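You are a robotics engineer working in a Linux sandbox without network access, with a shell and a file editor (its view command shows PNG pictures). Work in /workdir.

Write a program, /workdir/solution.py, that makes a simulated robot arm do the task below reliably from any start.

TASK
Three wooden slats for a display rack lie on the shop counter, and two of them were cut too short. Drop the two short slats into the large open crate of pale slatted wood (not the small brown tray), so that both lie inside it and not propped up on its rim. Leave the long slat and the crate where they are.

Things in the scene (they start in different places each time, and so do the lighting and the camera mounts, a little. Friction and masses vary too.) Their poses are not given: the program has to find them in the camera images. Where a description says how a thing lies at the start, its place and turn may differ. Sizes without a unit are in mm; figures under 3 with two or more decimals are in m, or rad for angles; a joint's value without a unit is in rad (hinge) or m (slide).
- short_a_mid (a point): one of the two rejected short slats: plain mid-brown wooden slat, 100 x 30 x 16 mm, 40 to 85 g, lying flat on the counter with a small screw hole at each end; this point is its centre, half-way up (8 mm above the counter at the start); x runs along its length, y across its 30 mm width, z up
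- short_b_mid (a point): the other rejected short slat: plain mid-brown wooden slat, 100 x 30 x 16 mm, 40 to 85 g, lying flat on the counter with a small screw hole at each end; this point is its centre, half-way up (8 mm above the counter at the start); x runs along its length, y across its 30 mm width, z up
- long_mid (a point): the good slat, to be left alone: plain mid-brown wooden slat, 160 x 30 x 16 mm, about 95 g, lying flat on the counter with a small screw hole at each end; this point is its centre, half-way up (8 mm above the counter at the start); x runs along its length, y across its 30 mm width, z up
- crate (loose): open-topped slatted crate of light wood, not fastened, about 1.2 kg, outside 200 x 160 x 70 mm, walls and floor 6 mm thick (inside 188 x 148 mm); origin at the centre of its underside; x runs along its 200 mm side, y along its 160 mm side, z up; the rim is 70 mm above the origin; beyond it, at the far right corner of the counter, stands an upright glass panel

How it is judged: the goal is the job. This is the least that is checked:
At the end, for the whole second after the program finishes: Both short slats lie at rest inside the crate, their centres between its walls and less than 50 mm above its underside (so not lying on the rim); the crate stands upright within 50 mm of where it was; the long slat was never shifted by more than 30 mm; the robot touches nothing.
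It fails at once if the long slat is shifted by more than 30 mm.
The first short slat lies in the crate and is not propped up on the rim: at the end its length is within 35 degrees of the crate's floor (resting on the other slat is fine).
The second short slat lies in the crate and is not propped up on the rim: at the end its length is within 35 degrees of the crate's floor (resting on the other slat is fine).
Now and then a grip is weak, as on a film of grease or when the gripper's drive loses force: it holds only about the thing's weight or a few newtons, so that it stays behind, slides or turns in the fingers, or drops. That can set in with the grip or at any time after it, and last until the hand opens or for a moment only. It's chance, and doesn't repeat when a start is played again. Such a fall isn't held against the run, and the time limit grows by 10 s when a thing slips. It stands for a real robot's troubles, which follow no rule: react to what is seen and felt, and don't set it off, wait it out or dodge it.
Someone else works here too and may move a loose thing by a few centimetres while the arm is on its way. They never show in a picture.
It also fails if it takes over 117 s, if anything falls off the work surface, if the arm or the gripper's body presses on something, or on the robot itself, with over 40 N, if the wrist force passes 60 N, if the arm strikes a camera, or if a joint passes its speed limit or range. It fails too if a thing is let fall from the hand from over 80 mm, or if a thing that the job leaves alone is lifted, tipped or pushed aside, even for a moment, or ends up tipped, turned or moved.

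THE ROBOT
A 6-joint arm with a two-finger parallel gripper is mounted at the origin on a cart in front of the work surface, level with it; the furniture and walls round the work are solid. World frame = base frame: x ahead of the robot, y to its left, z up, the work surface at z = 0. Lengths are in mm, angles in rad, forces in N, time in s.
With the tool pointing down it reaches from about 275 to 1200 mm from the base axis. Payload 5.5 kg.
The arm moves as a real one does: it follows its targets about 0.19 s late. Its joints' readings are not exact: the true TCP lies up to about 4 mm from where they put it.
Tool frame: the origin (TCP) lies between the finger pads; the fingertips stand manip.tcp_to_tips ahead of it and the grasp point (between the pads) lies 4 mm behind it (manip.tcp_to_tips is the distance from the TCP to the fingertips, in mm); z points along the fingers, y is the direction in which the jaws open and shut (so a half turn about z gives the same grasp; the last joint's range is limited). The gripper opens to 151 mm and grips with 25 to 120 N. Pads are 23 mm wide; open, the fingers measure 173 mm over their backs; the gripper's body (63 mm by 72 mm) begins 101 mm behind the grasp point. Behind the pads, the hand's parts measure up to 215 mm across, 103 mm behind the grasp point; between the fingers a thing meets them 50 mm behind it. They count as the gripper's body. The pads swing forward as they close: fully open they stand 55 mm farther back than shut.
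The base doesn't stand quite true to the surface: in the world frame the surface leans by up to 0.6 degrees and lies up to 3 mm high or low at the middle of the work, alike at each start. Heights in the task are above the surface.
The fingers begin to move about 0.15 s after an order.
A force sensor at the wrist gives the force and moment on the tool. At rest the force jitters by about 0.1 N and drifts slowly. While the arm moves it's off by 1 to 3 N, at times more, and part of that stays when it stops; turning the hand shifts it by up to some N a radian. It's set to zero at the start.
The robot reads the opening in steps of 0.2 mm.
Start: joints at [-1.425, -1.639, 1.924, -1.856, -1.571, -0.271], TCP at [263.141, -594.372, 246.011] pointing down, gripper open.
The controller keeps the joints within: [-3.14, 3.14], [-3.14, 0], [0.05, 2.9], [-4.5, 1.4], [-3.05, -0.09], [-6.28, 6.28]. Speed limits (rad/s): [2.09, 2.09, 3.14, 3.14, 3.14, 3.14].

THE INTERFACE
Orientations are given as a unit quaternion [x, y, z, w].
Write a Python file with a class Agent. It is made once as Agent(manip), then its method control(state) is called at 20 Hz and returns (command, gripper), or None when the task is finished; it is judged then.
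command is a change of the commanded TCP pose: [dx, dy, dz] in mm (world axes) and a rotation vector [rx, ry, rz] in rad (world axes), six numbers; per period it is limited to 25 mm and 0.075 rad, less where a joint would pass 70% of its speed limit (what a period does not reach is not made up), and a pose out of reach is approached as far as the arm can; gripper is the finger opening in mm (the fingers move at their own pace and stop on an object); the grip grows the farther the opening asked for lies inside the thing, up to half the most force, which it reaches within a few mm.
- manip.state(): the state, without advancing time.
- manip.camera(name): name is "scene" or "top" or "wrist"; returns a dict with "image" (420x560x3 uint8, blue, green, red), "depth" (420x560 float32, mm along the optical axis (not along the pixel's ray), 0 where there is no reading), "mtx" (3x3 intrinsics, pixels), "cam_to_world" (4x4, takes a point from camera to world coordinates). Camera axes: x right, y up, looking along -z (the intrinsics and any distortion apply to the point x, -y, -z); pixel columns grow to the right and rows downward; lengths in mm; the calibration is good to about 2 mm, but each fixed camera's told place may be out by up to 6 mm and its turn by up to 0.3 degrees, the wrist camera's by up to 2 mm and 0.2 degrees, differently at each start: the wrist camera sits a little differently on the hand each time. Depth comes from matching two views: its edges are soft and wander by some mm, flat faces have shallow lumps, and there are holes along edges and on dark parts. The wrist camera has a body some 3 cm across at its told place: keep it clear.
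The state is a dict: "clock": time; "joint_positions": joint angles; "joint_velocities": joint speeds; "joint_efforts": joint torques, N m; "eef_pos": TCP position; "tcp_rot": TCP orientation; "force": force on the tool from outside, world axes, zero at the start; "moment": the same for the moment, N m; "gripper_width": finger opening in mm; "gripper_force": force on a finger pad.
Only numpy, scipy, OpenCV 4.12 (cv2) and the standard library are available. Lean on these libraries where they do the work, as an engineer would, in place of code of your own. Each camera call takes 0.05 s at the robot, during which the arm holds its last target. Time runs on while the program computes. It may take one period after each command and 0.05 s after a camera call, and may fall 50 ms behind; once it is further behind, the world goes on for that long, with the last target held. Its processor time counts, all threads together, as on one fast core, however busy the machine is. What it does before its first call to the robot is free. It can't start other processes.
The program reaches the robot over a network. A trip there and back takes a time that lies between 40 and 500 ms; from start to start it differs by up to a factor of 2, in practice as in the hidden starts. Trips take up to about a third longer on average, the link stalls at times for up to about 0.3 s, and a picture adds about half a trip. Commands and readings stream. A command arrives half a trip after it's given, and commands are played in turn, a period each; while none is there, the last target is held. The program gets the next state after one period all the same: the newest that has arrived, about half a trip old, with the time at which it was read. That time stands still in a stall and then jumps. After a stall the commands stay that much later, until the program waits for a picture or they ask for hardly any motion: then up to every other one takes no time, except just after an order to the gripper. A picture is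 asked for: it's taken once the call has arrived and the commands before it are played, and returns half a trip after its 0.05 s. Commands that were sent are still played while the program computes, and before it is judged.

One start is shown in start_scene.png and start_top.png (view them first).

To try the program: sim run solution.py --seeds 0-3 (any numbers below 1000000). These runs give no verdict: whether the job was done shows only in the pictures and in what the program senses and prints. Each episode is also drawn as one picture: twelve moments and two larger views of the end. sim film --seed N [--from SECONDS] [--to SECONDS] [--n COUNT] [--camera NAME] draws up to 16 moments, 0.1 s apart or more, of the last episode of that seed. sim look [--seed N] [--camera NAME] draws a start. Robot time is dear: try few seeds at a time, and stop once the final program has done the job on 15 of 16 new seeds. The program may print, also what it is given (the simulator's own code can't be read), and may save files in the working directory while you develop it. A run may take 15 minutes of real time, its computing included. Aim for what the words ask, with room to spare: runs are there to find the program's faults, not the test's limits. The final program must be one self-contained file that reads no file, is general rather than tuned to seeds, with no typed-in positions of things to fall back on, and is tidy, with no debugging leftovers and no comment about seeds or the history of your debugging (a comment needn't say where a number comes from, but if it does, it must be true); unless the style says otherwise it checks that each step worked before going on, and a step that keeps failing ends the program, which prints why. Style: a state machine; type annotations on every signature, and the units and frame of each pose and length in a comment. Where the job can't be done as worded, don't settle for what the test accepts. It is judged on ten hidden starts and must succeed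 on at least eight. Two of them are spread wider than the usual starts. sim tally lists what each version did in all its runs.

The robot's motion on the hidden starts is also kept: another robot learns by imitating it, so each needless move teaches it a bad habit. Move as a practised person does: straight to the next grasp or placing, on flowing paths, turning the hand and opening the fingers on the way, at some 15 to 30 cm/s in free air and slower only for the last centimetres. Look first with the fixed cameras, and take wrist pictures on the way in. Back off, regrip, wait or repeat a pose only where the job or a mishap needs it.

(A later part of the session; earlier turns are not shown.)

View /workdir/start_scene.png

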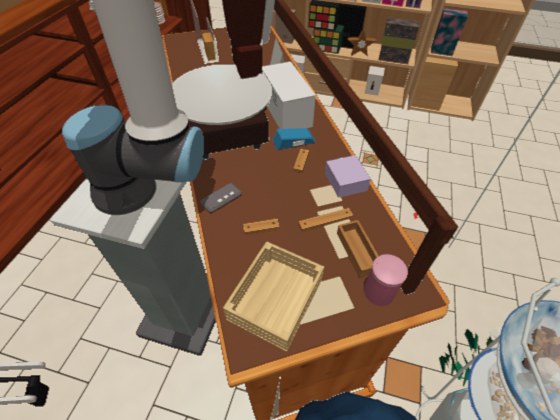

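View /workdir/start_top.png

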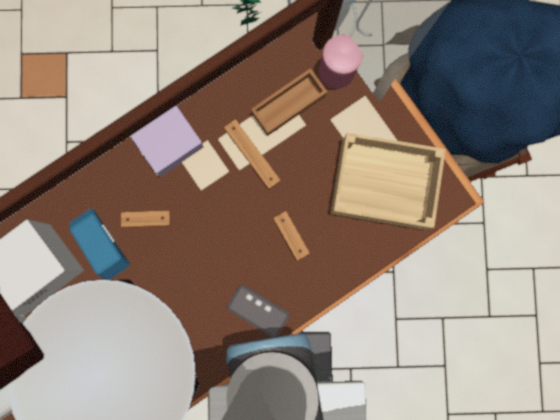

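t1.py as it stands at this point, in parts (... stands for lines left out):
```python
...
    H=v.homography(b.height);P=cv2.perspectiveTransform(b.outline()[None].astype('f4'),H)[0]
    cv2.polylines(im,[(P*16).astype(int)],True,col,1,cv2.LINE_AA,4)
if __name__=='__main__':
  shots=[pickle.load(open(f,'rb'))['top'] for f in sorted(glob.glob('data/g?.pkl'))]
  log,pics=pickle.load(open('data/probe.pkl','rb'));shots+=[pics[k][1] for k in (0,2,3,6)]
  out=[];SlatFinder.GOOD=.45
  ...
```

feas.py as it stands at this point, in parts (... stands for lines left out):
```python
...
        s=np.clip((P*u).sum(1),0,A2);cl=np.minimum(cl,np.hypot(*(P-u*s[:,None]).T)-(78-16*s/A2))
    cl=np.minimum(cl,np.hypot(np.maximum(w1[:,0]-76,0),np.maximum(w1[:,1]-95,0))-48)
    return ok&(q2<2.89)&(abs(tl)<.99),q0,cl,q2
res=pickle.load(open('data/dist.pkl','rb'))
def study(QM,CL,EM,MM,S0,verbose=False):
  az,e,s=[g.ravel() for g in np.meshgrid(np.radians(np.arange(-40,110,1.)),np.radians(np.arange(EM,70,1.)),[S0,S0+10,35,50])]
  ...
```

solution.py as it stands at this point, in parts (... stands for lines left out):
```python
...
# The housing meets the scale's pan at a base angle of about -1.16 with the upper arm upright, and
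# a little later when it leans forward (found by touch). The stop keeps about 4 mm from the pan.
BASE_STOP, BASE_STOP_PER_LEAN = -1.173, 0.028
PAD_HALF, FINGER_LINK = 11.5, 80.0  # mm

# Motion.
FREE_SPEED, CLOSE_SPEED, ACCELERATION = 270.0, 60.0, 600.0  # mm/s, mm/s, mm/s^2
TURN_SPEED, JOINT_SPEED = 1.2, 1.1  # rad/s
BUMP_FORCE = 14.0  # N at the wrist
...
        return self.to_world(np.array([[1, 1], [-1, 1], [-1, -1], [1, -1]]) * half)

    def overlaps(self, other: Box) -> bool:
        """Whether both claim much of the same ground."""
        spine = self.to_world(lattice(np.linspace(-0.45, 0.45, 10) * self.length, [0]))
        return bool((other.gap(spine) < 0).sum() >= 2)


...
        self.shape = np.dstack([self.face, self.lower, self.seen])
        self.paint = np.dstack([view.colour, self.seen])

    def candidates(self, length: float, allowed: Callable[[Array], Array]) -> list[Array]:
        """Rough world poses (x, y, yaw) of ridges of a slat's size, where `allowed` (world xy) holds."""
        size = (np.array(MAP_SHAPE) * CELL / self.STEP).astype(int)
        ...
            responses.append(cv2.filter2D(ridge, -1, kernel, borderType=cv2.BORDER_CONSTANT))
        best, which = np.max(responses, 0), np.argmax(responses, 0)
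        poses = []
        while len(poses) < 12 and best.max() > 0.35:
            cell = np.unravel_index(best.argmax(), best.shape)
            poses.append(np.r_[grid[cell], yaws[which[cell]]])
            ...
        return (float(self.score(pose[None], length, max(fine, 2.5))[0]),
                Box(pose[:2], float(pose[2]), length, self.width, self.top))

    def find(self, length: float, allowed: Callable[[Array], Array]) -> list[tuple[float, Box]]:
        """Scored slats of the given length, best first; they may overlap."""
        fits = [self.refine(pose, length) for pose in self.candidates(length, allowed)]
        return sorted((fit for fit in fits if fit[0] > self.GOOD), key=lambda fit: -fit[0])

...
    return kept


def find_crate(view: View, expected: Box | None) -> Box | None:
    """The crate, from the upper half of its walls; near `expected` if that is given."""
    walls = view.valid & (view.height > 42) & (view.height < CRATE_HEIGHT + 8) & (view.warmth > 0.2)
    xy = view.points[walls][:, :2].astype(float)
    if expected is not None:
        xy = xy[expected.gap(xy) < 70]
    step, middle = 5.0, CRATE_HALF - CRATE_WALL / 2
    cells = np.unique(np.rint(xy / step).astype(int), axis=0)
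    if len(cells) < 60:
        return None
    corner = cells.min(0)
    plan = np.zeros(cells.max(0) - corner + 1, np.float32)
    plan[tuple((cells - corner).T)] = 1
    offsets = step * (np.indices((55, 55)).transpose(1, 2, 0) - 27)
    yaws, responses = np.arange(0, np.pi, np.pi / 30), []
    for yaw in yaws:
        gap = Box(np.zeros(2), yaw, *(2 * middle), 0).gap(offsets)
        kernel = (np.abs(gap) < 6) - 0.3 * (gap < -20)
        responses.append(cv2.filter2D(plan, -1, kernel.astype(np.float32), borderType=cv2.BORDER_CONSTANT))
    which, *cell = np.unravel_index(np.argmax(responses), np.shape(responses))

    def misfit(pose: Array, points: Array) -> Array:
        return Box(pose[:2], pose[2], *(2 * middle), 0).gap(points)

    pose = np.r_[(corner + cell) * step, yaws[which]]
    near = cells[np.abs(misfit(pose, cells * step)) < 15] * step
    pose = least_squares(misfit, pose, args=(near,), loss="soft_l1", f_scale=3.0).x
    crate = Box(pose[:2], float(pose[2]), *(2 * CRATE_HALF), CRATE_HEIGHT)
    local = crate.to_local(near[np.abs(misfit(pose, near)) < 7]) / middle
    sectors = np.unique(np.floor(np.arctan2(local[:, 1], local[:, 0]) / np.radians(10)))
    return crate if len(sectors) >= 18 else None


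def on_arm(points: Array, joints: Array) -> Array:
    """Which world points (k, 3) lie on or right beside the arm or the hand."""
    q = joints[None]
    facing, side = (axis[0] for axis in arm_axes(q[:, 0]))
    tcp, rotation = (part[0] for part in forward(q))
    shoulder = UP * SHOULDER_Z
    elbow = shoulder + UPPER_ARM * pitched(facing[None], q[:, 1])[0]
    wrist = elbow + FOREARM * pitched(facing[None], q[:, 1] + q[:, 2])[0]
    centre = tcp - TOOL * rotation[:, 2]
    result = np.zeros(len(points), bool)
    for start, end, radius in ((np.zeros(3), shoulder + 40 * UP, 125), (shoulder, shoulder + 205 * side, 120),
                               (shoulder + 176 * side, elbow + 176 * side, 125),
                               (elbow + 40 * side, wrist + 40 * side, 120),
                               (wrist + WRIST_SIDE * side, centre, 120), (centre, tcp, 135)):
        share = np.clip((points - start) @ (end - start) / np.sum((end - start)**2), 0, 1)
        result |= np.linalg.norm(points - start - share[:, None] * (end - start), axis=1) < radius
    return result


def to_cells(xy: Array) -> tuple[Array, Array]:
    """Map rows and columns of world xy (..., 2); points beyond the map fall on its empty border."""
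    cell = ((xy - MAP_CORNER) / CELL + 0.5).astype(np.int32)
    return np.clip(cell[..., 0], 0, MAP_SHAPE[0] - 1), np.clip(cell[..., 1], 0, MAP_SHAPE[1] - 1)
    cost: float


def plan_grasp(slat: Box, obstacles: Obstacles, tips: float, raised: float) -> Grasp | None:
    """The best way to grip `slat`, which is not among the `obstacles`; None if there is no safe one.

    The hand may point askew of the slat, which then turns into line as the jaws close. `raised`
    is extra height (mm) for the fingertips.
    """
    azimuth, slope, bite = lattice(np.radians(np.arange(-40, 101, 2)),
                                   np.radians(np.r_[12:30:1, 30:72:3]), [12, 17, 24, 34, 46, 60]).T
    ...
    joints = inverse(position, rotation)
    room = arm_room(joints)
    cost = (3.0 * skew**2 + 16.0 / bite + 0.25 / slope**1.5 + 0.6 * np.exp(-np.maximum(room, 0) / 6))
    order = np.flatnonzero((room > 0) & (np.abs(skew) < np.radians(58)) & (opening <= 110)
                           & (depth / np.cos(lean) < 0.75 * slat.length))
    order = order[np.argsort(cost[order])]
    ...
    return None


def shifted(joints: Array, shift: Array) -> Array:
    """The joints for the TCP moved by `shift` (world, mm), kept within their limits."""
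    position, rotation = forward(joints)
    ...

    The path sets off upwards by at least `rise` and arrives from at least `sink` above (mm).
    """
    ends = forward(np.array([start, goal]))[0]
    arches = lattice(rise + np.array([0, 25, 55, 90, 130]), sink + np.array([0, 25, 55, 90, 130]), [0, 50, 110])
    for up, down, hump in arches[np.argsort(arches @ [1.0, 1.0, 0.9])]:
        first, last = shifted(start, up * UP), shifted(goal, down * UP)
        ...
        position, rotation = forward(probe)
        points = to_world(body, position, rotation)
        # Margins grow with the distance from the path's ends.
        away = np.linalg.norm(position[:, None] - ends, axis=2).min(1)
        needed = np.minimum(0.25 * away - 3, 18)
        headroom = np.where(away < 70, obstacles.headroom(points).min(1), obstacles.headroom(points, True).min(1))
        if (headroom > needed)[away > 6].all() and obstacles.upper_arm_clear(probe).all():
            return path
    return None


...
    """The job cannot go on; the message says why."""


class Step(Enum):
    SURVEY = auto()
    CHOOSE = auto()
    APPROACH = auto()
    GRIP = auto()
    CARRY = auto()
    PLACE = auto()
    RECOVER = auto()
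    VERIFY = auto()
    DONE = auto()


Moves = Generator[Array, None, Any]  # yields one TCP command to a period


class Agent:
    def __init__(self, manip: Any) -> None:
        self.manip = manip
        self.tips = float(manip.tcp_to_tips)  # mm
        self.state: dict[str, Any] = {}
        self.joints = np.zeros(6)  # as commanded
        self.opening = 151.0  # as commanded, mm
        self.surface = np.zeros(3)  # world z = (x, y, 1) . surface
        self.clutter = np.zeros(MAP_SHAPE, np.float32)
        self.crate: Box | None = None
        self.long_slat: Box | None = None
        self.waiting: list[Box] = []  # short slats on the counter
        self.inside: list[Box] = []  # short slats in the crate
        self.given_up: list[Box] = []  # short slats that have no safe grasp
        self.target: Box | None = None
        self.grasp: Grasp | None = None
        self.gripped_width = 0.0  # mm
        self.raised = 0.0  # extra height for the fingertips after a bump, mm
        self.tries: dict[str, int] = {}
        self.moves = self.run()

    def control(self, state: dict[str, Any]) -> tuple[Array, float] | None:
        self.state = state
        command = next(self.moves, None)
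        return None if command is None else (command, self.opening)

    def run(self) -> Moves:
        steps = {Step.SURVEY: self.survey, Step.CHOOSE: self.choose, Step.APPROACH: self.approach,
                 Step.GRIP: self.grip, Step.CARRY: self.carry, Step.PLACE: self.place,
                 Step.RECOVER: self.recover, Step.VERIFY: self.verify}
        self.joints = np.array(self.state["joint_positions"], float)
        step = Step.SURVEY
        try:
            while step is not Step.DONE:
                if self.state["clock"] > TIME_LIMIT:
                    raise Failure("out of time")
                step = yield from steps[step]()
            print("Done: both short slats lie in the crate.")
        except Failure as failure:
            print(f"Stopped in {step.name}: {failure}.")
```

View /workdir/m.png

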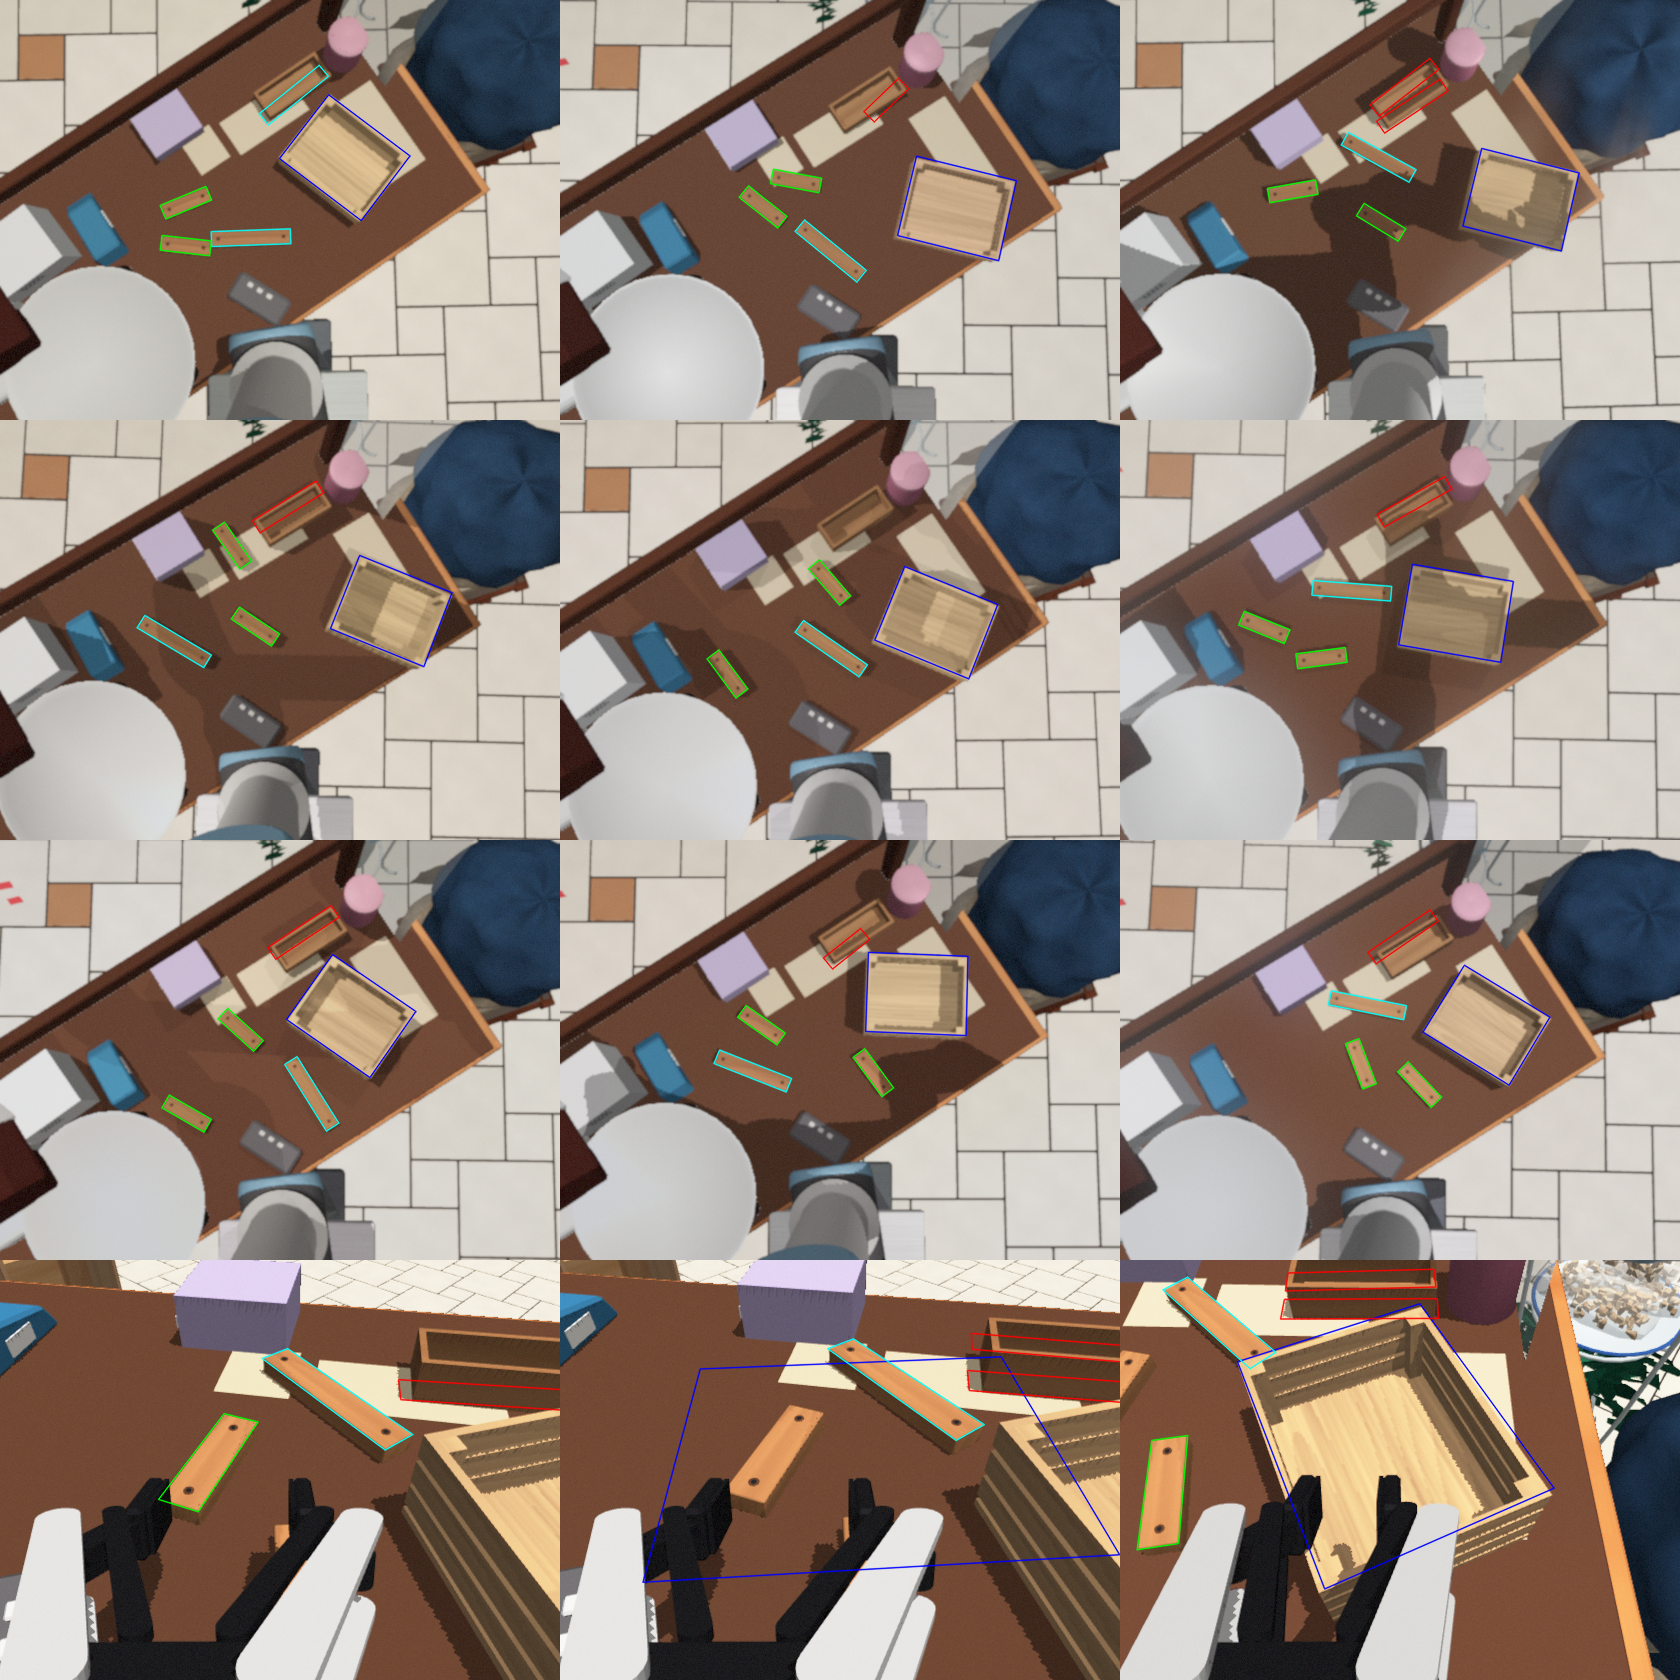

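```bash
cd /workdir; python3 - <<'E'
s=open('solution.py').read()
a=s.index('def find_crate');b=s.index('def on_arm')
s=s[:a]+'''def find_crate(view: View, expected: Box | None) -> Box | None:
    """The crate, from the upper half of its walls. Near an `expected` pose, a part of them is enough."""
    walls = view.valid & (view.height > 42) & (view.height < CRATE_HEIGHT + 8) & (view.warmth > 0.3)
    xy = view.points[walls][:, :2].astype(float)
    if expected is not None:
        xy = view.points[walls & view.smooth][:, :2].astype(float)
        xy = xy[expected.gap(xy) < 60]
    step, middle = 5.0, CRATE_HALF - CRATE_WALL / 2
    cells = np.unique(np.rint(xy / step).astype(int), axis=0)
    if len(cells) < 60:
        return None
    corner = cells.min(0) - 25
    plan = np.zeros(cells.max(0) - corner + 26, np.float32)
    plan[tuple((cells - corner).T)] = 1
    offsets = step * (np.indices((55, 55)).transpose(1, 2, 0) - 27)
    yaws = np.arange(0, np.pi, 0.1) if expected is None else expected.yaw + np.linspace(-0.4, 0.4, 11)
    responses = []
    for yaw in yaws:
        gap = Box(np.zeros(2), yaw, *(2 * middle), 0).gap(offsets)
        kernel = (np.abs(gap) < 6) - 0.3 * (gap < -20)
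        responses.append(cv2.filter2D(plan, -1, kernel.astype(np.float32), borderType=cv2.BORDER_CONSTANT))
    if expected is not None:
        centres = step * (corner + np.indices(plan.shape).transpose(1, 2, 0))
        responses -= 0.25 * np.linalg.norm(centres - expected.centre, axis=-1)
    which, *cell = np.unravel_index(np.argmax(responses), np.shape(responses))
    rough = np.r_[(corner + cell) * step, yaws[which]]

    def off_walls(pose: Array, points: Array) -> Array:
        return Box(pose[:2], pose[2], *(2 * middle), 0).gap(points)

    def misfit(pose: Array) -> Array:
        return np.r_[off_walls(pose, near), 0.3 * (pose - rough)[:2]]

    near = cells[np.abs(off_walls(rough, cells * step)) < 15] * step
    pose = least_squares(misfit, rough, loss="soft_l1", f_scale=3.0).x
    crate = Box(pose[:2], float(pose[2]), *(2 * CRATE_HALF), CRATE_HEIGHT)
    local = crate.to_local(near[np.abs(off_walls(pose, near)) < 7]) / middle
    sectors = np.unique(np.floor(np.arctan2(local[:, 1], local[:, 0]) / np.radians(10)))
    return crate if len(sectors) >= (26 if expected is None else 12) else None


def find_in_crate(view: View, crate: Box, wanted: int) -> list[Box]:
    """Short slats that lie in the crate: flat on its floor or, failing that, stacked or on edge."""
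    fits: list[tuple[float, Box]] = []
    for top, width in ((SLAT_THICKNESS, SLAT_WIDTH), (1.6 * SLAT_THICKNESS, SLAT_WIDTH),
                       (2 * SLAT_THICKNESS, SLAT_WIDTH), (SLAT_WIDTH, SLAT_THICKNESS)):
        found = SlatFinder(view, CRATE_WALL + top, width).find(SHORT, lambda xy: crate.gap(xy) < -CRATE_WALL - 3)
        fits += [fit for fit in found if crate.gap(fit[1].outline()).max() < 0]
        if len(distinct(fits)) >= wanted:
            break
    return distinct(fits)


'''+s[b:]
s=s.replace('''        return bool((other.gap(spine) < 0).sum() >= 2)''','''        return bool((other.gap(spine) < 0).sum() >= 2 and abs(wrap_axis(self.yaw - other.yaw)) < 0.5)''')
s=s.replace('''"""Whether both claim much of the same ground."""''','''"""Whether both lie the same way on much the same ground."""''')
s=s.replace('''    ends = forward(np.array([start, goal]))[0]
''','''    ends, end_rotations = forward(np.array([start, goal]))
    end_headroom = np.minimum(obstacles.headroom(to_world(body, ends, end_rotations)).min(1), 0)
''').replace('''        away = np.linalg.norm(position[:, None] - ends, axis=2).min(1)
        needed = np.minimum(0.25 * away - 3, 18)
        headroom = np.where(away < 70, obstacles.headroom(points).min(1), obstacles.headroom(points, True).min(1))
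        if (headroom > needed)[away > 6].all() and obstacles.upper_arm_clear(probe).all():
''','''        away = np.linalg.norm(position[:, None] - ends, axis=2)
        needed = np.minimum((end_headroom + 0.2 * away - 1).min(1), 18)
        headroom = np.where(away.min(1) < 70, obstacles.headroom(points).min(1),
                            obstacles.headroom(points, roomy=True).min(1))
        if (headroom > needed).all() and obstacles.upper_arm_clear(probe).all():
''')
s=s.replace('''def shifted(''','''def plan_crate_view(crate: Box, hand: Array, obstacles: Obstacles, near: Array) -> Array | None:
    """Joints close to `near` from which the wrist camera sees the crate's floor past the fingers."""
    azimuth, slope = lattice(np.radians(np.arange(-10, 71, 5)), np.radians(np.arange(35, 61, 5))).T
    rotation = slanted_hand(azimuth, slope)
    position = np.c_[crate.centre - 85 * heading(azimuth), np.full(len(slope), CRATE_HEIGHT + 60)]
    joints = inverse(position, rotation)
    clear = obstacles.headroom(to_world(hand, position, rotation), roomy=True).min(1) > 20
    good = np.flatnonzero(clear & (arm_room(joints) > 5))
    if len(good) == 0:
        return None
    return joints[good[(np.linalg.norm(joints[good] - near, axis=1) - slope[good]).argmin()]]


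def shifted(''')
a=s.index('class Step(Enum)')
s=s[:a]+'''class Step(Enum):
    SURVEY = auto()
    CHOOSE = auto()
    APPROACH = auto()
    GRIP = auto()
    CARRY = auto()
    PLACE = auto()
    SEARCH = auto()
    VERIFY = auto()
    DONE = auto()


Moves = Generator[Array, None, Any]  # yields one TCP command to a period
HOLD = np.zeros(6)


class Agent:
    SHUT, EMPTY = 4.0, 11.0  # mm: the opening asked for to grip, and one that no slat fits in

    def __init__(self, manip: Any) -> None:
        self.manip = manip
        self.tips = float(manip.tcp_to_tips)  # mm
        self.state: dict[str, Any] = {}
        self.joints = np.zeros(6)  # as commanded
        self.opening = 151.0  # as commanded, mm
        self.surface = np.zeros(3)  # world z = (x, y, 1) . surface
        self.clutter = np.zeros(MAP_SHAPE, np.float32)  # heights, mm
        self.aligned = False  # whether what the fixed cameras saw has been matched to the wrist camera
        self.crate: Box
        self.long_slat: Box
        self.waiting: list[Box] = []  # short slats on the counter; the first is the one being fetched
        self.inside: list[Box] = []  # short slats in the crate
        self.grasp: Grasp
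        self.placing: Placing
        self.held: tuple[Array, Array]  # the gripped slat's centre (mm) and axes in the tool frame
        self.raised = 0.0  # extra height for the fingertips after a bump, mm
        self.mishaps: dict[str, int] = {}
        self.moves = self.run()

    def control(self, state: dict[str, Any]) -> tuple[Array, float] | None:
        self.state = state
        command = next(self.moves, None)
        return None if command is None else (command, self.opening)

    def run(self) -> Moves:
        steps = {Step.SURVEY: self.survey, Step.CHOOSE: self.choose, Step.APPROACH: self.approach,
                 Step.GRIP: self.grip, Step.CARRY: self.carry, Step.PLACE: self.place,
                 Step.SEARCH: self.search, Step.VERIFY: self.verify}
        self.joints = np.array(self.state["joint_positions"], float)
        step = Step.SURVEY
        try:
            while step is not Step.DONE:
                if self.state["clock"] > TIME_LIMIT:
                    raise Failure("out of time")
                step = yield from steps[step]()
            print("Done: both short slats lie in the crate.")
        except Failure as failure:
            print(f"Stopped in {step.name}: {failure}.")

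    # ---- steps

    def survey(self) -> Moves:
        """Find the crate, the slats and the clutter with the fixed cameras."""
        yield HOLD
        top = View(self.manip.camera("top"), None)
        crate = find_crate(top, None)
        if crate is None:
            self.mishap("the crate is not seen")
            return Step.SURVEY
        slats = find_on_counter(top, crate)
        shorts, longs = ([slat for slat in slats if slat.length == length] for length in (SHORT, LONG))
        if len(shorts) < 2 or not longs:
            self.mishap("the three slats are not all seen")
            return Step.SURVEY
        self.crate, self.long_slat, self.waiting = crate, longs[0], shorts[:2]
        known = [crate, self.long_slat, *self.waiting]
        scene = View(self.manip.camera("scene"), crate)
        self.clutter = np.maximum(map_clutter(top, self.joints, known), map_clutter(scene, self.joints, known))
        return Step.CHOOSE

    def choose(self) -> Moves:
        """Pick the slat with the easiest grasp."""
        yield HOLD
        plans = [(self.grasp_for(slat), slat) for slat in self.waiting]
        plans = sorted((plan for plan in plans if plan[0] is not None), key=lambda plan: plan[0].cost)
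        if not plans:
            return Step.VERIFY
        self.grasp, first = plans[0]
        self.waiting.sort(key=lambda slat: slat is not first)
        return Step.APPROACH

    def approach(self) -> Moves:
        """Go to just short of the slat, look at it, and reach round it."""
        path = self.path_to(self.grasp.standoff, self.hand(), self.obstacles(self.waiting))
        yield from self.follow(pace(path, False, False), opening=self.grasp.opening)
        if not self.update_slats(self.wrist_view()):
            self.mishap("the slat is not where it was")
            return Step.SEARCH
        grasp = self.grasp_for(self.waiting[0], self.joints)
        if grasp is None:
            return Step.CHOOSE
        self.grasp = grasp
        path = plan_path(self.joints, grasp.joints, hand_points(grasp.opening, self.tips),
                         self.obstacles(self.waiting), sink=20)
        if path is None:
            self.mishap("the last stretch to the slat is not free")
            return Step.APPROACH
        self.opening = grasp.opening
        yield from self.follow(pace(path, False, True), alarm=self.bump_alarm())
        return Step.GRIP

    def grip(self) -> Moves:
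        """Close the fingers and check that they hold the slat."""
        bumped = self.bump_alarm()
        if np.abs(self.joints - self.grasp.joints).max() < 1e-6:
            self.opening = self.SHUT
            yield from self.wait(lambda: self.state["gripper_force"] > 25 or self.empty() or bumped(), 2.5)
            if self.state["gripper_force"] > 25 and not self.empty():
                self.held = self.grasp.held
                return Step.CARRY
        if bumped() or self.opening != self.SHUT:
            self.raised += 2.0
        self.mishap("the slat is not gripped firmly")
        yield from self.release(self.grasp.opening)
        return Step.APPROACH

    def carry(self) -> Moves:
        """Lift the slat, take it over the crate, and see how it and the crate lie."""
        slat = self.waiting.pop(0)
        placing = self.placing_for()
        path = self.path_to(placing.lookout, self.hand_and_slat(), self.obstacles(self.waiting), rise=90)
        yield from self.follow(pace(path, True, False), alarm=self.empty)
        if not self.empty():
            view = self.wrist_view()
            self.update_crate(view)
            self.held = find_held_slat(view, *self.tool_pose(view), self.tips) or self.held
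        if self.empty():
            self.mishap("the slat slips from the fingers")
            self.waiting.insert(0, slat)
            stayed_behind = slat.gap(self.state["eef_pos"][:2]) < 40
            return Step.CHOOSE if stayed_behind else Step.SEARCH
        self.placing = self.placing_for()
        return Step.PLACE

    def place(self) -> Moves:
        """Lower the slat into the crate and let go."""
        path = self.path_to(self.placing.joints, self.hand_and_slat(), self.obstacles(self.waiting), sink=15)
        bumped = self.bump_alarm()
        yield from self.follow(pace(path, False, True), alarm=lambda: bumped() or self.empty())
        if self.empty():
            self.mishap("the slat slips from the fingers")
            return Step.SEARCH
        yield from self.release(self.state["gripper_width"] + 16)
        self.inside.append(self.placing.landing)
        self.raised = 0.0
        return Step.CHOOSE if self.waiting else Step.VERIFY

    def search(self) -> Moves:
        """After a mishap, find out afresh which slats are in the crate and where the others lie."""
        yield from self.look_into_crate(2)
        top = View(self.manip.camera("top"), self.crate)
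        slats = find_on_counter(top, self.crate)
        self.long_slat = next((slat for slat in slats if slat.length == LONG), self.long_slat)
        shorts = [slat for slat in slats if slat.length == SHORT]
        if len(shorts) + len(self.inside) < 2:
            shorts += [slat for _, slat in SlatFinder(top, SLAT_WIDTH, SLAT_THICKNESS).find(
                SHORT, lambda xy: np.min([box.gap(xy) for box in [self.crate, *slats]], 0) > 5)[:1]]
        self.waiting = shorts[:max(2 - len(self.inside), 0)]
        return Step.CHOOSE if self.waiting else Step.VERIFY

    def verify(self) -> Moves:
        """Check the crate's contents; the job is done if both slats lie in it."""
        if self.inside:
            yield from self.look_into_crate(len(self.inside))
        if len(self.inside) >= 2:
            return Step.DONE
        if self.waiting:
            places = " and ".join(f"({slat.centre[0]:.0f}, {slat.centre[1]:.0f}) mm" for slat in self.waiting)
            raise Failure(f"{len(self.inside)} of 2 slats in the crate; no safe grasp at {places}, "
                          "because the scale keeps the base from turning that way")
        self.mishap("a slat is seen neither lying in the crate nor on the counter")
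        return Step.SEARCH

    # ---- what is known

    def mishap(self, what: str) -> None:
        """Note a step that did not work; the same trouble too often ends the job."""
        self.mishaps[what] = self.mishaps.get(what, 0) + 1
        if self.mishaps[what] >= MAX_TRIES:
            raise Failure(f"{what}, {MAX_TRIES} times")
        print(f"{self.state['clock']:.1f} s: {what}.")

    def obstacles(self, slats: Sequence[Box]) -> Obstacles:
        """Everything to keep clear of, with these short slats on the counter."""
        return Obstacles(self.surface, self.clutter, self.crate, [self.long_slat, *self.inside, *slats])

    def hand(self) -> Array:
        """Tool-frame points of the hand at the commanded opening."""
        return hand_points(self.opening, self.tips)

    def hand_and_slat(self) -> Array:
        """Tool-frame points of the hand and the slat in it."""
        return np.vstack([hand_points(self.state["gripper_width"], self.tips), slat_points(*self.held)])

    def empty(self) -> bool:
        """Whether the fingers have closed on nothing."""
        return self.state["gripper_width"] < self.EMPTY

    def bump_alarm(self) -> Callable[[], bool]:
        """A test for a force on the hand that is not there now."""
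        resting = np.array(self.state["force"])
        return lambda: bool(np.linalg.norm(self.state["force"] - resting) > BUMP_FORCE)

    def wrist_view(self) -> View:
        view = View(self.manip.camera("wrist"), self.crate)
        self.state = self.manip.state()
        return view

    def tool_pose(self, view: View) -> tuple[Array, Array]:
        """The world TCP position and tool rotation at which a wrist picture was taken."""
        tool = view.pose @ np.linalg.inv(WRIST_CAMERA)
        return tool[:3, 3], tool[:3, :3]

    def update_slats(self, view: View) -> bool:
        """Take the slats' poses from a wrist picture; False if the one being fetched is not in it."""
        self.surface = view.surface
        before = [self.long_slat, *self.waiting]
        after = find_again(view, before, self.crate)
        offsets = [new.centre - old.centre for old, new in zip(before, after) if new is not None]
        offsets = [offset for offset in offsets if np.linalg.norm(offset) < 16]
        offset = np.zeros(2)
        if offsets and not self.aligned:
            self.aligned, offset = True, np.mean(offsets, 0)
            self.crate = replace(self.crate, centre=self.crate.centre + offset)
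            self.clutter = np.roll(self.clutter, np.rint(offset / CELL).astype(int), (0, 1))
        self.long_slat, *self.waiting = (new or replace(old, centre=old.centre + offset)
                                         for old, new in zip(before, after))
        self.crate = find_crate(view, self.crate) or self.crate
        return after[1] is not None

    def update_crate(self, view: View) -> None:
        """Take the poses of the crate and of the slats in it from a wrist picture."""
        self.crate = find_crate(view, self.crate) or self.crate
        if self.inside:
            self.inside = find_in_crate(view, self.crate, 1)[:1] or self.inside

    def grasp_for(self, slat: Box, near: Array | None = None) -> Grasp | None:
        others = [other for other in self.waiting if other is not slat]
        return plan_grasp(slat, self.obstacles(others), self.tips, self.raised, near)

    def placing_for(self) -> Placing:
        hand = hand_points(self.state["gripper_width"] + 16, self.tips)
        placing = plan_placing(self.held, self.crate, self.inside, not self.waiting, self.obstacles(self.waiting),
                               hand, self.joints)
        if placing is None:
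            raise Failure("there is no safe way to lay the slat in the crate")
        return placing

    def path_to(self, goal: Array, body: Array, obstacles: Obstacles, rise: float = 0.0, sink: float = 0.0) -> Array:
        path = plan_path(self.joints, goal, body, obstacles, rise, sink)
        if path is None:
            raise Failure("there is no free path for the arm")
        return path

    # ---- moves

    def move_to(self, joints: Array) -> Array:
        """The command (world mm, world rotation vector) that takes the target on to `joints`."""
        (old, new), (was, now) = forward(np.array([self.joints, joints]))
        self.joints = joints
        return np.r_[new - old, Rotation.from_matrix(now @ was.T).as_rotvec()]

    def follow(self, targets: Array, opening: float | None = None,
               alarm: Callable[[], bool] = lambda: False) -> Moves:
        """Run through joint targets, setting the `opening` once there is room; brake on an `alarm`."""
        open_at = 0
        if opening is not None and opening > self.opening:
            points = to_world(hand_points(opening, self.tips), *forward(targets))
            cramped = self.obstacles(self.waiting).headroom(points, roomy=True).min(1) < 10
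            open_at = min(np.flatnonzero(cramped).max(initial=-1) + 1, len(targets) - 1)
        for index, joints in enumerate(targets):
            if opening is not None and index >= open_at:
                self.opening = opening
            if alarm():
                stride = joints - self.joints
                for share in (0.6, 0.3):
                    yield self.move_to(self.joints + share * stride)
                return
            yield self.move_to(joints)

    def wait(self, done: Callable[[], bool], limit: float) -> Moves:
        """Hold still until `done`, for at most `limit` s; returns whether it came about."""
        for _ in range(round(limit / PERIOD)):
            yield HOLD
            if done():
                return True
        return False

    def release(self, opening: float) -> Moves:
        """Open the fingers (mm) and check that they have let go."""
        gripping = min(self.state["gripper_width"], opening - 8)
        self.opening = opening
        if not (yield from self.wait(lambda: self.state["gripper_width"] > gripping + 3, 3.0)):
            raise Failure("the fingers do not open")

    def look_into_crate(self, expected: int) -> Moves:
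        """Raise the hand over the crate's near side and see which slats lie in it."""
        obstacles = self.obstacles(self.waiting)
        goal = plan_crate_view(self.crate, self.hand(), obstacles, self.joints)
        if goal is None:
            raise Failure("the wrist camera cannot be brought over the crate")
        if np.linalg.norm(np.diff(forward(np.array([goal, self.joints]))[0], axis=0)) > 25:
            yield from self.follow(pace(self.path_to(goal, self.hand(), obstacles, rise=20), False, False))
        view = self.wrist_view()
        self.crate = find_crate(view, self.crate) or self.crate
        self.inside = find_in_crate(view, self.crate, expected)[:2]
'''
s=s.replace('''def find_in_crate(''','''def find_on_counter(view: View, crate: Box) -> list[Box]:
    """All slats that lie flat outside the crate, the surest first."""
    finder = SlatFinder(view, SLAT_THICKNESS, SLAT_WIDTH)
    return distinct([fit for length in (SHORT, LONG) for fit in finder.find(length, lambda xy: crate.gap(xy) > 3)])


def find_again(view: View, slats: Sequence[Box], crate: Box) -> list[Box | None]:
    """Where each of `slats` (the long one first) lies now, if it is seen within some centimetres."""
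    found: list[Box | None] = []
    finders: dict[float, SlatFinder] = {}
    for slat in slats:
        if slat.width not in finders:
            finders[slat.width] = SlatFinder(view, slat.height, slat.width)
        taken = [box for box in found if box is not None]
        fits = finders[slat.width].find(slat.length, lambda xy: (slat.gap(xy) < 60) & (crate.gap(xy) > -10), 4)
        ranked = []
        for score, box in fits:
            moved = np.linalg.norm(box.centre - slat.centre)
            # A box that lies just where another slat lay is that slat, or a part of it.
            another = any(box.overlaps(other) and other.gap(box.centre) < 0 and moved > 25
                          for other in slats if other is not slat)
            if moved < 75 and not another and not any(box.overlaps(other) for other in taken):
                ranked.append((score - moved / 500, box))
        found.append(max(ranked, key=lambda fit: fit[0])[1] if ranked else None)
    return found


def find_in_crate(''')
s=s.replace("allowed: Callable[[Array], Array]) -> list[Array]:","allowed: Callable[[Array], Array], count: int) -> list[Array]:").replace("len(poses) < 12","len(poses) < count")
s=s.replace("def find(self, length: float, allowed: Callable[[Array], Array]) ->","def find(self, length: float, allowed: Callable[[Array], Array], count: int = 12) ->").replace("self.candidates(length, allowed)]","self.candidates(length, allowed, count)]")
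s=s.replace('''"""Scored slats of the given length, best first; they may overlap."""''','''"""Up to `count` scored slats of the given length, best first; they may overlap."""''')
s=s.replace("tips: float, raised: float) -> Grasp | None:","tips: float, raised: float, near: Array | None) -> Grasp | None:")
s=s.replace("is extra height (mm) for the fingertips.\n","is extra height (mm) for the fingertips; postures close to the joints `near` are preferred.\n")
s=s.replace('''    order = np.flatnonzero((room > 0) &''','''    if near is not None:
        cost += 0.8 * np.linalg.norm(joints - near, axis=1)
    order = np.flatnonzero((room > 0) &''')
s=s.replace('''PAD_HALF, FINGER_LINK = 11.5, 80.0  # mm
''','''PAD_HALF, FINGER_LINK = 11.5, 80.0  # mm
WRIST_CAMERA = np.array([[0, 0.9426, 0.3338, 89.9], [1, 0, 0, 25.3],  # camera to tool frame, mm
                         [0, 0.3338, -0.9426, -210.2], [0, 0, 0, 1]])
''')
open('solution.py','w').write(s)
E
cat > t2.py <<'E'
# offline: the whole plan chain on the layouts from the still pictures
import pickle,time,glob,sys,collections
from solution import *
import solution as S
d=pickle.load(open('data/g1.pkl','rb'));q0=d['state']['joint_positions']
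top=View(d['top'],None);c0=find_crate(top,None);sl=find_on_counter(top,c0)[:3]
t=time.process_time();cl=np.maximum(map_clutter(top,q0,[c0]+sl),map_clutter(View(d['scene'],c0),q0,[c0]+sl));print(time.process_time()-t)
h=cv2.applyColorMap(np.clip(np.sqrt(cl/600)*255,0,255).astype('uint8'),cv2.COLORMAP_TURBO)[::-1,::-1];cv2.imwrite('m.png',cv2.resize(h,None,fx=2,fy=2))
crates=[find_crate(View(pickle.load(open(f,'rb'))['top'],None),None) for f in sorted(glob.glob('data/g?.pkl'))]
res=pickle.load(open('data/dist.pkl','rb'));T=collections.defaultdict(list);out=collections.Counter()
def tm(n,f,*a,**k):
    t=time.process_time();r=f(*a,**k);T[n].append(time.process_time()-t);return r
for seed,(sh,lg) in res.items():
    W=[Box(s[:2],s[2],100,30,16) for s in sh];L=Box(lg[:2],lg[2],160,30,16)
    ok=[c for c in crates if min(c.gap(b.outline()).min() for b in W+[L])>20] or [crates[2]];C=ok[seed%len(ok)]
    ins=[];q=q0;msg=[];r='both';op=60
    ob=lambda x:Obstacles(np.zeros(3),cl,C,[L]+ins+x)
    while W:
        P=[(tm('grasp',plan_grasp,s,ob([o for o in W if o is not s]),14,0,None),s) for s in W];P=sorted([p for p in P if p[0]],key=lambda p:p[0].cost)
        if not P: r='unreach%d'%len(W);break
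        g,s=P[0];p,R=forward(g.joints);t=R[0,:,2];az=np.arctan2(t[1],t[0])
        msg.append('e%d m%d hold%d c%.1f'%(np.degrees(np.arcsin(-t[2])),np.degrees(wrap_axis(s.yaw-az)),g.held[0][2],g.cost))
        if tm('p1',plan_path,q,g.standoff,hand_points(op,14),ob(W)) is None: r='p1';break
        if tm('p2',plan_path,g.standoff,g.joints,hand_points(g.opening,14),ob(W),sink=20) is None: r='p2';break
        W=[o for o in W if o is not s]
        pl=tm('place',plan_placing,g.held,C,ins,not W,ob(W),hand_points(46,14),g.joints)
        if pl is None: r='place';break
        body=np.vstack([hand_points(30,14),slat_points(*g.held)])
        if tm('p3',plan_path,g.joints,pl.lookout,body,ob(W),rise=90) is None: r='p3';break
        if tm('p4',plan_path,pl.lookout,pl.joints,body,ob(W),sink=15) is None: r='p4';break
        p,R=forward(pl.joints);msg.append('fall%d'%((p[0]+R[0]@g.held[0])[2]-14));ins.append(pl.landing);q=pl.joints;op=46
    if r=='both':
        v=plan_crate_view(C,hand_points(46,14),ob([]),q)
        if v is None or plan_path(q,v,hand_points(46,14),ob([]),rise=20) is None: r='view'
    out[r]+=1
    if len(sys.argv)>1: print(seed,r,msg)
print(out,{k:(round(np.mean(v),2),round(max(v),2)) for k,v in T.items()})
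E
export OMP_NUM_THREADS=1 OPENBLAS_NUM_THREADS=1; python3 t2.py v
```

View /workdir/m.png

```text
0.055584230999999984
12 unreach1 ['e26 m-7 hold0 c1.2', 'fall20']
13 p2 ['e26 m2 hold32 c2.8']
14 unreach2 []
15 both ['e21 m-11 hold22 c1.8', 'fall29', 'e24 m14 hold36 c2.5', 'fall28']
16 unreach1 ['e33 m-10 hold20 c1.3', 'fall44']
17 unreach1 ['e29 m20 hold5 c1.5', 'fall17']
18 unreach1 ['e29 m16 hold19 c1.6', 'fall25']
19 unreach2 []
21 both ['e39 m10 hold19 c1.0', 'fall22', 'e29 m-24 hold15 c1.8', 'fall32']
22 unreach2 []
23 unreach1 ['e27 m13 hold9 c1.3', 'fall30']
25 p2 ['e21 m30 hold0 c3.8']
27 unreach1 ['e18 m15 hold37 c4.3', 'fall32']
28 both ['e22 m-19 hold18 c2.1', 'fall42', 'e19 m51 hold14 c6.4', 'fall43']
29 unreach1 ['e36 m0 hold12 c0.9', 'fall44']
30 p3 ['e29 m2 hold38 c1.6']
31 unreach1 ['e33 m3 hold30 c1.6', 'fall22']
32 unreach1 ['e39 m9 hold10 c0.9', 'fall14']
33 unreach1 ['e24 m0 hold44 c2.7', 'fall27']
34 both ['e23 m20 hold17 c2.0', 'fall30', 'e17 m34 hold21 c3.6', 'fall33']
35 unreach1 ['e27 m34 hold32 c3.6', 'fall25']
36 unreach1 ['e28 m15 hold19 c1.5', 'fall25']
37 unreach1 ['e20 m-16 hold20 c3.5', 'fall31']
38 p3 ['e30 m0 hold38 c1.6']
39 both ['e29 m-4 hold0 c1.1', 'fall45', 'e17 m22 hold5 c2.7', 'fall51']
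40 p2 ['e39 m3 hold1 c0.8', 'fall42', 'e15 m-7 hold45 c4.9']
41 unreach1 ['e27 m43 hold0 c3.2', 'fall20']
42 both ['e22 m41 hold29 c5.6', 'fall29', 'e16 m36 hold34 c4.8', 'fall28']
43 both ['e45 m-6 hold0 c0.7', 'fall13', 'e18 m33 hold29 c3.8', 'fall36']
44 unreach1 ['e21 m39 hold16 c3.3', 'fall33']
45 p3 ['e29 m12 hold20 c1.4', 'fall25', 'e18 m23 hold17 c2.9']
46 unreach2 []
47 unreach2 []
48 unreach1 ['e19 m13 hold43 c2.9', 'fall26']
49 p2 ['e36 m44 hold10 c4.2']
50 unreach2 []
53 both ['e22 m6 hold32 c3.0', 'fall29', 'e27 m34 hold9 c2.5', 'fall35']
54 unreach1 ['e30 m17 hold7 c1.3', 'fall51']
55 unreach1 ['e29 m2 hold23 c1.3', 'fall24']
56 unreach1 ['e18 m21 hold40 c4.8', 'fall27']
57 unreach1 ['e13 m44 hold22 c6.9', 'fall33']
58 unreach1 ['e13 m23 hold40 c5.6', 'fall30']
59 both ['e32 m8 hold10 c1.1', 'fall44', 'e25 m5 hold23 c1.4', 'fall45']
60 p2 ['e38 m49 hold-6 c4.4']
61 unreach2 []
62 unreach2 []
63 p2 ['e33 m8 hold35 c1.6', 'fall21', 'e15 m42 hold15 c5.6']
65 both ['e39 m3 hold0 c0.8', 'fall9', 'e25 m4 hold32 c1.8', 'fall53']
66 unreach1 ['e25 m22 hold16 c1.9', 'fall26']
67 unreach1 ['e18 m2 hold41 c4.0', 'fall27']
68 both ['e28 m22 hold16 c2.0', 'fall26', 'e36 m6 hold0 c2.1', 'fall41']
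70 p2 ['e29 m-13 hold9 c1.3', 'fall17', 'e17 m51 hold15 c6.5']
71 place ['e39 m8 hold0 c0.8']
72 both ['e27 m-7 hold11 c2.4', 'fall28', 'e28 m-8 hold21 c1.3', 'fall30']
73 unreach1 ['e47 m0 hold2 c0.6', 'fall13']
74 unreach1 ['e29 m17 hold7 c1.4', 'fall44']
75 unreach1 ['e33 m18 hold26 c2.0', 'fall23']
76 unreach1 ['e26 m21 hold26 c2.0', 'fall27']
77 place ['e48 m0 hold2 c0.6']
78 unreach2 []
79 p2 ['e27 m9 hold11 c1.2', 'fall44', 'e13 m42 hold30 c6.7']
80 unreach1 ['e28 m37 hold31 c3.8', 'fall26']
81 unreach1 ['e25 m9 hold37 c3.6', 'fall27']
82 p2 ['e30 m51 hold3 c4.9']
83 unreach1 ['e29 m4 hold12 c1.3', 'fall18']
84 unreach1 ['e45 m-2 hold1 c0.7', 'fall21']
85 p2 ['e22 m38 hold5 c4.3']
86 both ['e25 m28 hold1 c2.5', 'fall20', 'e23 m0 hold40 c2.1', 'fall52']
87 unreach2 []
88 unreach2 []
91 p2 ['e22 m-5 hold33 c2.1', 'fall29', 'e41 m24 hold-7 c2.5']
Counter({'unreach1': 31, 'both': 13, 'p2': 11, 'unreach2': 11, 'p3': 3, 'place': 2}) {'grasp': (np.float64(0.03), 0.16), 'p1': (np.float64(0.01), 0.05), 'p2': (np.float64(0.02), 0.14), 'place': (np.float64(0.02), 0.03), 'p3': (np.float64(0.01), 0.15), 'p4': (np.float64(0.0), 0.0)}
```

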